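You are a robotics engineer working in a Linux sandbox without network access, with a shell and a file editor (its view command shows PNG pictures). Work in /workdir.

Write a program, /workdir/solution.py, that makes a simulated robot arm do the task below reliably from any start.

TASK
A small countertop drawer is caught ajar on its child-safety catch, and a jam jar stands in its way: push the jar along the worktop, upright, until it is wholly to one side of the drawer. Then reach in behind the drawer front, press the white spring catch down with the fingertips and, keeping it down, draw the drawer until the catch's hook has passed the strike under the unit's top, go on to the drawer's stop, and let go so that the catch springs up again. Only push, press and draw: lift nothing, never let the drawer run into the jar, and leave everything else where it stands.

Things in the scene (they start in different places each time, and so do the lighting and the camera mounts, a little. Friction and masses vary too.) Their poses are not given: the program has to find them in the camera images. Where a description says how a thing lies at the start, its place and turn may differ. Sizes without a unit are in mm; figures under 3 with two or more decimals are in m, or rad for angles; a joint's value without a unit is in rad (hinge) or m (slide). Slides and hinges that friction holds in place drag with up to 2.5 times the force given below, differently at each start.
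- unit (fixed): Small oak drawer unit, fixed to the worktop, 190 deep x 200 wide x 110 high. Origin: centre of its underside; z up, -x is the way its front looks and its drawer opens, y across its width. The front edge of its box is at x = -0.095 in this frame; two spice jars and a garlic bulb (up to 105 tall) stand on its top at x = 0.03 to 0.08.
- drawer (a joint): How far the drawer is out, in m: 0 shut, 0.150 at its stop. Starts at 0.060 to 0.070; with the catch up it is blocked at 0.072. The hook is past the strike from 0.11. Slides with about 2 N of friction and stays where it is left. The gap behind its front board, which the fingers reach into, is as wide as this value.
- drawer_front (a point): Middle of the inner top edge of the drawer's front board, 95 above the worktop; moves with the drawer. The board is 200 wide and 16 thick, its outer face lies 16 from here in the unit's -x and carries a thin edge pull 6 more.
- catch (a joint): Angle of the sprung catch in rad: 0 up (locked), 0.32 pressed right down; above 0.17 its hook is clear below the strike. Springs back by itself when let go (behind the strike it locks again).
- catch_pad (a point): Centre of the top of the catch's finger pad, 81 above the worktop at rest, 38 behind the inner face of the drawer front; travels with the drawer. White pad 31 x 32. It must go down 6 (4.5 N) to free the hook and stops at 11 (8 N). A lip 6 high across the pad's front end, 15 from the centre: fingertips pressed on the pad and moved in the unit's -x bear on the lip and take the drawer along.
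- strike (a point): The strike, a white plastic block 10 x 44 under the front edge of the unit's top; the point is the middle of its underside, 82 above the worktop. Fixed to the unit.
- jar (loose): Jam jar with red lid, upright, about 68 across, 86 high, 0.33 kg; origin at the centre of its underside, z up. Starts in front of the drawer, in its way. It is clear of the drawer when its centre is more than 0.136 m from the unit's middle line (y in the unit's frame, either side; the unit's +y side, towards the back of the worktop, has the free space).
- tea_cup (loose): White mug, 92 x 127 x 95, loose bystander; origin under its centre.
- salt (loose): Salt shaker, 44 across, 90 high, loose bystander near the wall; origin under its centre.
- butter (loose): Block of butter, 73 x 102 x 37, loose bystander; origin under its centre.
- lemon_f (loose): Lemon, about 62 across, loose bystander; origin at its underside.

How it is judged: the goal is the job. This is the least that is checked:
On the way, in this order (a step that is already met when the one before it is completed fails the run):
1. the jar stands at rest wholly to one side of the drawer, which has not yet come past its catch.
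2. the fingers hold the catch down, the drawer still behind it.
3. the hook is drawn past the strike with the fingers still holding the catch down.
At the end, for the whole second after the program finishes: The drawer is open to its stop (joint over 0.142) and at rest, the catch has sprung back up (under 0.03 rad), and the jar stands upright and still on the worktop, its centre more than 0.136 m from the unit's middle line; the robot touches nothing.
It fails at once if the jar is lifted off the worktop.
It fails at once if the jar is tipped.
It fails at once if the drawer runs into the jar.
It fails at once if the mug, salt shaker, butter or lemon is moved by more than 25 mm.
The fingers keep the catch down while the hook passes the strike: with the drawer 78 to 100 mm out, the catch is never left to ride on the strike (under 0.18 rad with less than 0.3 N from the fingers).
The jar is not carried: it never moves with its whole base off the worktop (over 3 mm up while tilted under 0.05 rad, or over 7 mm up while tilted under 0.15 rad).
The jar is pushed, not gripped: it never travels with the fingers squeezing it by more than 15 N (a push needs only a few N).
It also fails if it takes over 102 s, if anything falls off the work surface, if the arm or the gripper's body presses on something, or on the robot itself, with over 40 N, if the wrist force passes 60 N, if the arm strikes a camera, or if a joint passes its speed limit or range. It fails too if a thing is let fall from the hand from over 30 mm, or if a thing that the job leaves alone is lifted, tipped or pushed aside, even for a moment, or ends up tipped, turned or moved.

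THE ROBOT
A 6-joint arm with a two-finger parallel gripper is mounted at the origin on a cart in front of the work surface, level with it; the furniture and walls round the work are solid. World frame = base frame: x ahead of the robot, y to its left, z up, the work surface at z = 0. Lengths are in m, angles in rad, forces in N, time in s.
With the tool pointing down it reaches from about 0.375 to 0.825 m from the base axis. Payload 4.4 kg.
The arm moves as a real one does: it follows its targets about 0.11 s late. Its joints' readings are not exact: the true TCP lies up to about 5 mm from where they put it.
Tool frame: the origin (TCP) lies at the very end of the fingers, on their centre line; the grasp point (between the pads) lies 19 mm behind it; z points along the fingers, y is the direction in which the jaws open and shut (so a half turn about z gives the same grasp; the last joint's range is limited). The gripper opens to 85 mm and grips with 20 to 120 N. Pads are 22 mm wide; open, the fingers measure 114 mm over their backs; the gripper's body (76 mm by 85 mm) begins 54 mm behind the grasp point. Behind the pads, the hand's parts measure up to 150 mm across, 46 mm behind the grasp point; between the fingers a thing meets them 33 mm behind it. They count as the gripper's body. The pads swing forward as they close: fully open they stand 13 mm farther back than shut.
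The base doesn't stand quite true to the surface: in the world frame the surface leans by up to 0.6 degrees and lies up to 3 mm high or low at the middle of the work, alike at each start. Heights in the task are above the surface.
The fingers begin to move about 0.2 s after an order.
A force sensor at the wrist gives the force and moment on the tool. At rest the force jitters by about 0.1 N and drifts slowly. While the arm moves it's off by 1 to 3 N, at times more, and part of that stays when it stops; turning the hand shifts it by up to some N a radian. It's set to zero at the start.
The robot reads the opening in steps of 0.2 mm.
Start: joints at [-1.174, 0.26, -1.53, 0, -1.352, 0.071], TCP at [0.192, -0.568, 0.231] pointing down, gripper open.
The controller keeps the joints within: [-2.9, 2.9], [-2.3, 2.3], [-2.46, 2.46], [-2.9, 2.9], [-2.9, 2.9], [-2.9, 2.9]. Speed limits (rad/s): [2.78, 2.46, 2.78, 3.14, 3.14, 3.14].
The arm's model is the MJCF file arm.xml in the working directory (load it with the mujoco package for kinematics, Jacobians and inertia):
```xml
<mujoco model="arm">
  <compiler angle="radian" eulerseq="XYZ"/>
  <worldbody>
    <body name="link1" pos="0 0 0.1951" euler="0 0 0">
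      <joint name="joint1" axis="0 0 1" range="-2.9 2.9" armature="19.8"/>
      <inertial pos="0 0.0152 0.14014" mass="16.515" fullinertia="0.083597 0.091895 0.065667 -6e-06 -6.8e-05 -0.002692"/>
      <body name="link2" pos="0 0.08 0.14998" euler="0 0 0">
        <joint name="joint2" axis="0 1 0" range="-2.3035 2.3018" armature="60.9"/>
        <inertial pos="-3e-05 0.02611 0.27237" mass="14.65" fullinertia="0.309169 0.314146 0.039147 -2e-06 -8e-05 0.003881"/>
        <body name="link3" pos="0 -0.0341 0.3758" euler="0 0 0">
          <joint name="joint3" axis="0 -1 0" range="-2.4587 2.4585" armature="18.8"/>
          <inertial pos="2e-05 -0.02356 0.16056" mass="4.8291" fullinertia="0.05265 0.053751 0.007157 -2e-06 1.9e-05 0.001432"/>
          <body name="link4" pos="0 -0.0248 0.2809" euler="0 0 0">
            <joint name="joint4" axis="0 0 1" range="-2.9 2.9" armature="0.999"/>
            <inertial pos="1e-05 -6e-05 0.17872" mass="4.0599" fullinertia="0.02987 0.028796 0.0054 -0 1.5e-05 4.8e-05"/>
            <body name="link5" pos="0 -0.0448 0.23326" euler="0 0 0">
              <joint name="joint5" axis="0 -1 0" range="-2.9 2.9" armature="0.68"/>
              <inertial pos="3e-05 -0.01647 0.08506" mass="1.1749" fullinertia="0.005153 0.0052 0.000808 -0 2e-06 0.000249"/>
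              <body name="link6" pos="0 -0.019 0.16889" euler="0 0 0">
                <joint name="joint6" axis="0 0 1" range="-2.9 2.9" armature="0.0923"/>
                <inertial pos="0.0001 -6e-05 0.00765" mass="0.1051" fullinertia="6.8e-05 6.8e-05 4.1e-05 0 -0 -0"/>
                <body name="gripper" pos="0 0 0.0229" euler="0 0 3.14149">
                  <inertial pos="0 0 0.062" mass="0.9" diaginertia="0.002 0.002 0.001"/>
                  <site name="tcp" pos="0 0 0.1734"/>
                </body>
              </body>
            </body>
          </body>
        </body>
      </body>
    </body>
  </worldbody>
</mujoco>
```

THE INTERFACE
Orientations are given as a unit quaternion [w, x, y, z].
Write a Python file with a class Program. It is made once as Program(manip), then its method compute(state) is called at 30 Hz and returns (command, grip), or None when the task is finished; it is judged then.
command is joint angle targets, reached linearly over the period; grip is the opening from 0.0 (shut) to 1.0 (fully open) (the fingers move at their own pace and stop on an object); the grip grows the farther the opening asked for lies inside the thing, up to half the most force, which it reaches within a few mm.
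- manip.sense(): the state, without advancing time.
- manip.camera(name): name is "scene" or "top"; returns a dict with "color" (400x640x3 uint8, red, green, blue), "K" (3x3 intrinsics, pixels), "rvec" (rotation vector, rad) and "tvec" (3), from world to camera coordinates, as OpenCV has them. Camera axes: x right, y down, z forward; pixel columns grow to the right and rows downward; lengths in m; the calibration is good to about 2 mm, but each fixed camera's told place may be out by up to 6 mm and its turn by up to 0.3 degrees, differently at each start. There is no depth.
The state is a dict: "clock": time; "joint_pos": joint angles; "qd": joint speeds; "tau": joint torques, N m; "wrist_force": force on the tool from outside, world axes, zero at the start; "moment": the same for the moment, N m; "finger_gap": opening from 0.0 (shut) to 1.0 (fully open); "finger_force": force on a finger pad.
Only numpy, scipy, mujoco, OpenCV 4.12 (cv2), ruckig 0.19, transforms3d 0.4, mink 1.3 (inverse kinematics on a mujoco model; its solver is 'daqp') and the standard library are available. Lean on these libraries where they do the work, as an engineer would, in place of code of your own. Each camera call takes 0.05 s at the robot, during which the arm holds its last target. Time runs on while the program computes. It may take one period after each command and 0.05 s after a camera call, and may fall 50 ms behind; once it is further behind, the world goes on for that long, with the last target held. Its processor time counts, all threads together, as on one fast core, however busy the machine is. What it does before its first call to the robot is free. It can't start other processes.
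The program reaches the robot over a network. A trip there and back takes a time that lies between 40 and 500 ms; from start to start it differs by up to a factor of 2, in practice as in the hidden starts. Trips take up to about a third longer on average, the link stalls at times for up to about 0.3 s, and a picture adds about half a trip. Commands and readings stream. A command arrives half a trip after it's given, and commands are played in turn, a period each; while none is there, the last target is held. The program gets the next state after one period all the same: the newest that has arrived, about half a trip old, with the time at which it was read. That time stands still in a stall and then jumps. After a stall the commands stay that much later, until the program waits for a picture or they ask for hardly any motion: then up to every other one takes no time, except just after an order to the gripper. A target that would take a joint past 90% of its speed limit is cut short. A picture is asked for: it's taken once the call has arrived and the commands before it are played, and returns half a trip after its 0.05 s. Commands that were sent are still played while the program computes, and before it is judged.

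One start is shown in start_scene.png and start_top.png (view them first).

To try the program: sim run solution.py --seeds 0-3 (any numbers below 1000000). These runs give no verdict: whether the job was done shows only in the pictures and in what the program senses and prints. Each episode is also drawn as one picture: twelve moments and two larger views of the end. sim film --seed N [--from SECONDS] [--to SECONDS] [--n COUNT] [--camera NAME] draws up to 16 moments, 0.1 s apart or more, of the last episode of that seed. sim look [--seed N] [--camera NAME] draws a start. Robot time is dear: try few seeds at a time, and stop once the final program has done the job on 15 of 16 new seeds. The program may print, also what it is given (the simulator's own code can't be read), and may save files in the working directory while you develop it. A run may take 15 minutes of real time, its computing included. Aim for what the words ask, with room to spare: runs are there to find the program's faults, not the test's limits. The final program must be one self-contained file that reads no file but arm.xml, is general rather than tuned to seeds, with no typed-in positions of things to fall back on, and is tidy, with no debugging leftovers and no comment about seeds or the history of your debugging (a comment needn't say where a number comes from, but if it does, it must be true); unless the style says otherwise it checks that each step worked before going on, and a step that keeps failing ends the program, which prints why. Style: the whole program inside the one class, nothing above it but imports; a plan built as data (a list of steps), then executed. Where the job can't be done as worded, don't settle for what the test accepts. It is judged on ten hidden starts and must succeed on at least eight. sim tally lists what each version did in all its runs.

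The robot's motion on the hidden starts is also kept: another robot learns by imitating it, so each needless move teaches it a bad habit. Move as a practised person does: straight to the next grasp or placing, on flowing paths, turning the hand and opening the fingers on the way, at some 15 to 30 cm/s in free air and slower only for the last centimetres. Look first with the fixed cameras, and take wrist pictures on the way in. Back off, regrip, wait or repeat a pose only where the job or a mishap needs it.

View /workdir/start_scene.png

View /workdir/start_top.png

```bash
cd /workdir; ls -la; sim --help; sim run --help; sim look --help; sim film --help; nproc
```

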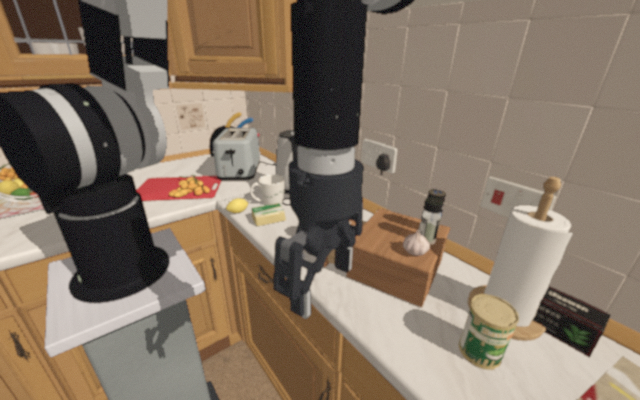

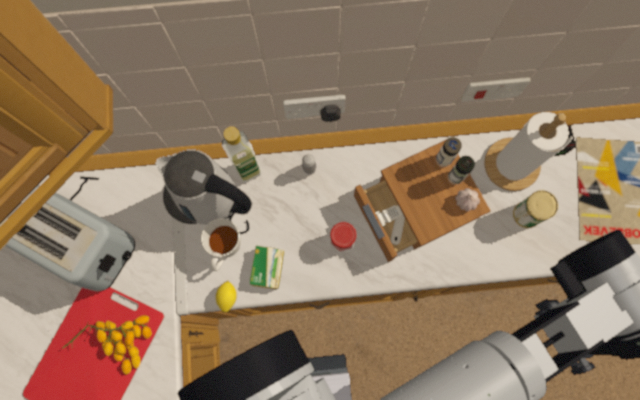

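```text
total 776
drwxr-xr-x  3 agent agent   4096 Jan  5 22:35 .
drwxr-xr-x 23 root  root    4096 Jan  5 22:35 ..
-rw-r--r--  1 agent agent   2074 Jan  1  1970 arm.xml
drwxr-xr-x  2 agent agent   4096 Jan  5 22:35 pics
-rw-r--r--  1 agent agent 412386 Jan  1  1970 start_scene.png
-rw-r--r--  1 agent agent 362640 Jan  1  1970 start_top.png
usage: sim [-h] {run,look,film,tally} ...

positional arguments:
  {run,look,film,tally}

options:
  -h, --help            show this help message and exit
usage: sim run [-h] [--seeds SEEDS] [--film] program

positional arguments:
  program

options:
  -h, --help     show this help message and exit
  --seeds SEEDS
  --film
usage: sim look [-h] [--seed SEED] [--camera CAMERA]

options:
  -h, --help       show this help message and exit
  --seed SEED
  --camera CAMERA
usage: sim film [-h] [--seed SEED] [--from START] [--to STOP] [--n N]
                [--camera CAMERA]

options:
  -h, --help       show this help message and exit
  --seed SEED
  --from START
  --to STOP
  --n N
  --camera CAMERA
4
```

```bash
cd /workdir; ls pics; for s in 0 1 2 3 4 5; do sim look --seed $s --camera top; done; sim look --seed 1; ls pics
cat > grab.py <<'E'
import numpy as np, pickle, time, os
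class Program:
    def __init__(s, manip):
        s.m=manip
    def compute(s, st):
        d={n:s.m.camera(n) for n in ('top','scene')}
        d['top2']=s.m.camera('top')
        d['st']=st
        print(st, s.m.sense())
        for n in ('top','scene'): print({k:v for k,v in d[n].items() if k!='color'})
        os.makedirs('data',exist_ok=True)
        pickle.dump(d,open('data/g_%d.pkl'%int(abs(d['top']['tvec'][0])*1e7),'wb'))
        return None
E
sim run grab.py --seeds 0-3; ls data
```

```text
picture: /workdir/pics/look_1.png
picture: /workdir/pics/look_2.png
picture: /workdir/pics/look_3.png
picture: /workdir/pics/look_4.png
picture: /workdir/pics/look_5.png
picture: /workdir/pics/look_6.png
picture: /workdir/pics/look_7.png
look_1.png
look_2.png
look_3.png
look_4.png
look_5.png
look_6.png
look_7.png
seed 0: ran (3.43 s)
  peaks (forces smoothed over 0.04 s; joint_speed as a share of its limit): {'wrist_N': 0.04, 'joint_speed': 0.0}
  printed:
    {'clock': 0.0, 'joint_pos': array([-1.17380761e+00,  2.60507301e-01, -1.53044294e+00,  7.63798378e-05,
           -1.35170003e+00,  7.12932449e-02]), 'qd': array([ 1.27556231e-03, -7.53264058e-04, -2.52578214e-03, -9.67523797e-04,
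           -1.98024471e-03,  6.33585043e-05]), 'tau': array([ 4.76996446e-01, -7.28849219e+01,  3.60004004e+01, -1.28576928e+00,
           -9.47712114e-04,  1.43421456e-03]), 'wrist_force': array([0., 0., 0.]), 'moment': array([-9.05127934e-05, -1.27354392e-03,  7.70379962e-04]), 'finger_force': 0.0, 'finger_gap': 1.0005152224824356} {'clock': 1.9333, 'joint_pos': array([-1.17380097e+00,  2.60511622e-01, -1.53044807e+00,  7.49978201e-05,
           -1.35170019e+00,  7.13003416e-02]), 'qd': array([ 0.00204622, -0.00167812, -0.00173119, -0.00019374, -0.00139242,
           -0.00016848]), 'tau': array([ 4.79822711e-01, -8.11018474e+01,  3.59989585e+01, -1.27676013e+00,
           -1.77804576e-03, -3.03739791e-03]), 'wrist_force': array([0.0835271 , 0.039802  , 0.00309365]), 'moment': array([-0.00653065, -0.00675151,  0.00147322]), 'finger_force': 0.0, 'finger_gap': 1.0005152224824356}
    {'K': array([[533.87361716,   0.        , 329.15044476],
           [  0.        , 533.87361716, 212.02906094],
           [  0.        ,   0.        ,   1.        ]]), 'rvec': array([ 2.1175565 , -2.12585085,  0.2173862 ]), 'tvec': array([-0.11365833,  0.54193831,  1.29361172])}
    {'K': array([[300.91555556,   0.        , 322.67780083],
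           [  0.        , 300.91555556, 197.33045223],
           [  0.        ,   0.        ,   1.        ]]), 'rvec': array([ 1.94972116, -0.64942241,  0.36068891]), 'tvec': array([-0.49549373,  0.1712253 ,  0.80030761])}
seed 1: ran (2.83 s)
  peaks (forces smoothed over 0.04 s; joint_speed as a share of its limit): {'wrist_N': 0.04, 'joint_speed': 0.0}
  printed:
    {'clock': 0.0, 'joint_pos': array([-1.17380438e+00,  2.60510260e-01, -1.53044744e+00,  7.31661886e-05,
           -1.35169912e+00,  7.13017845e-02]), 'qd': array([-3.58903135e-04,  3.98920087e-04, -2.17717884e-03, -8.21962261e-05,
            2.56796242e-03,  2.12567854e-03]), 'tau': array([ 4.77812565e-01, -7.28898569e+01,  3.60022630e+01, -1.28521038e+00,
            3.21104576e-03,  3.43348151e-03]), 'wrist_force': array([0., 0., 0.]), 'moment': array([0.0147611 , 0.00984016, 0.00556214]), 'finger_force': 0.0, 'finger_gap': 1.0005152224824356} {'clock': 1.4, 'joint_pos': array([-1.17379909e+00,  2.60510815e-01, -1.53044909e+00,  7.22603854e-05,
           -1.35170001e+00,  7.12988759e-02]), 'qd': array([ 0.00084667, -0.00111662, -0.00015533, -0.00046754,  0.00110378,
           -0.00014542]), 'tau': array([ 4.67531443e-01, -8.11089614e+01,  3.60021108e+01, -1.29007911e+00,
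            2.69844220e-03, -5.39921229e-03]), 'wrist_force': array([-0.05469292, -0.03350181,  0.10909616]), 'moment': array([ 0.00670613, -0.00248104,  0.01529572]), 'finger_force': 0.0, 'finger_gap': 1.0005152224824356}
    {'K': array([[533.87361716,   0.        , 329.15044476],
           [  0.        , 533.87361716, 212.02906094],
           [  0.        ,   0.        ,   1.        ]]), 'rvec': array([ 2.11727962, -2.1560408 ,  0.19651843]), 'tvec': array([-0.12369628,  0.51089793,  1.30147282])}
    {'K': array([[300.91555556,   0.        , 322.67780083],
           [  0.        , 300.91555556, 197.33045223],
           [  0.        ,   0.        ,   1.        ]]), 'rvec': array([ 1.95798679, -0.63580928,  0.38801821]), 'tvec': array([-0.51207984,  0.1725269 ,  0.77308836])}
seed 2: ran (3.18 s)
  peaks (forces smoothed over 0.04 s; joint_speed as a share of its limit): {'wrist_N': 0.04, 'joint_speed': 0.0}
  printed:
    {'clock': 0.0, 'joint_pos': array([-1.17380003e+00,  2.60510370e-01, -1.53044537e+00,  7.60787685e-05,
           -1.35170263e+00,  7.13043747e-02]), 'qd': array([-0.00065365, -0.00107677,  0.00134419,  0.00086896,  0.0014227 ,
           -0.00167459]), 'tau': array([ 4.77009966e-01, -7.28931743e+01,  3.60002533e+01, -1.28584430e+00,
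           -6.06222302e-04, -2.78211227e-03]), 'wrist_force': array([0., 0., 0.]), 'moment': array([-0.0002266 ,  0.00214447,  0.00161713]), 'finger_force': 0.0, 'finger_gap': 1.0005152224824356} {'clock': 1.675, 'joint_pos': array([-1.17380823e+00,  2.60509552e-01, -1.53044534e+00,  7.56739916e-05,
           -1.35170223e+00,  7.13031292e-02]), 'qd': array([-0.00044902,  0.00085302,  0.00097623,  0.00017205, -0.00032557,
           -0.00043275]), 'tau': array([ 4.73704114e-01, -8.11091240e+01,  3.60107827e+01, -1.28377162e+00,
           -1.45808074e-03,  1.08983923e-03]), 'wrist_force': array([ 0.00983325, -0.0532088 ,  0.09046663]), 'moment': array([-0.01043325,  0.0116459 ,  0.00995992]), 'finger_force': 0.0, 'finger_gap': 1.0005152224824356}
    {'K': array([[533.87361716,   0.        , 329.15044476],
           [  0.        , 533.87361716, 212.02906094],
           [  0.        ,   0.        ,   1.        ]]), 'rvec': array([ 2.09017292, -2.15198579,  0.2045428 ]), 'tvec': array([-0.11235501,  0.52966711,  1.32350146])}
    {'K': array([[300.91555556,   0.        , 322.67780083],
           [  0.        , 300.91555556, 197.33045223],
           [  0.        ,   0.        ,   1.        ]]), 'rvec': array([ 1.97110179, -0.62782947,  0.38792659]), 'tvec': array([-0.50492472,  0.1532439 ,  0.80348027])}
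seed 3: ran (2.95 s)
  peaks (forces smoothed over 0.04 s; joint_speed as a share of its limit): {'wrist_N': 0.04, 'joint_speed': 0.0}
  printed:
    {'clock': 0.0, 'joint_pos': array([-1.17380316e+00,  2.60509789e-01, -1.53044859e+00,  7.57118687e-05,
           -1.35169477e+00,  7.13000834e-02]), 'qd': array([-1.04289310e-03,  1.16320638e-03,  9.98226955e-05,  1.33944872e-03,
           -4.76380563e-04, -1.11953807e-03]), 'tau': array([ 4.73860081e-01, -7.28987479e+01,  3.59994055e+01, -1.28162208e+00,
            1.16971091e-03, -6.10870155e-04]), 'wrist_force': array([0., 0., 0.]), 'moment': array([-0.01162059,  0.0018201 ,  0.00885867]), 'finger_force': 0.0, 'finger_gap': 1.0005152224824356} {'clock': 1.4833, 'joint_pos': array([-1.17380414e+00,  2.60507421e-01, -1.53044331e+00,  7.47531356e-05,
           -1.35169917e+00,  7.13021962e-02]), 'qd': array([ 1.17223618e-03, -3.01826472e-05,  7.63589826e-05, -3.62428862e-04,
            2.41044976e-03,  6.98404500e-04]), 'tau': array([ 4.78824171e-01, -8.11020503e+01,  3.59960474e+01, -1.28487374e+00,
            2.25222424e-03,  2.65601194e-03]), 'wrist_force': array([ 0.11250194, -0.02550719, -0.05442954]), 'moment': array([0.00282127, 0.0072087 , 0.00813514]), 'finger_force': 0.0, 'finger_gap': 1.0005152224824356}
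    {'K': array([[533.87361716,   0.        , 329.15044476],
           [  0.        , 533.87361716, 212.02906094],
           [  0.        ,   0.        ,   1.        ]]), 'rvec': array([ 2.11588851, -2.14182472,  0.19361919]), 'tvec': array([-0.12173504,  0.5251865 ,  1.32219   ])}
    {'K': array([[300.91555556,   0.        , 322.67780083],
           [  0.        , 300.91555556, 197.33045223],
           [  0.        ,   0.        ,   1.        ]]), 'rvec': array([ 1.97395863, -0.58317699,  0.39227286]), 'tvec': array([-0.49713678,  0.15671313,  0.7989489 ])}
4 run
g_1123550.pkl
g_1136583.pkl
g_1217350.pkl
g_1236962.pkl
```

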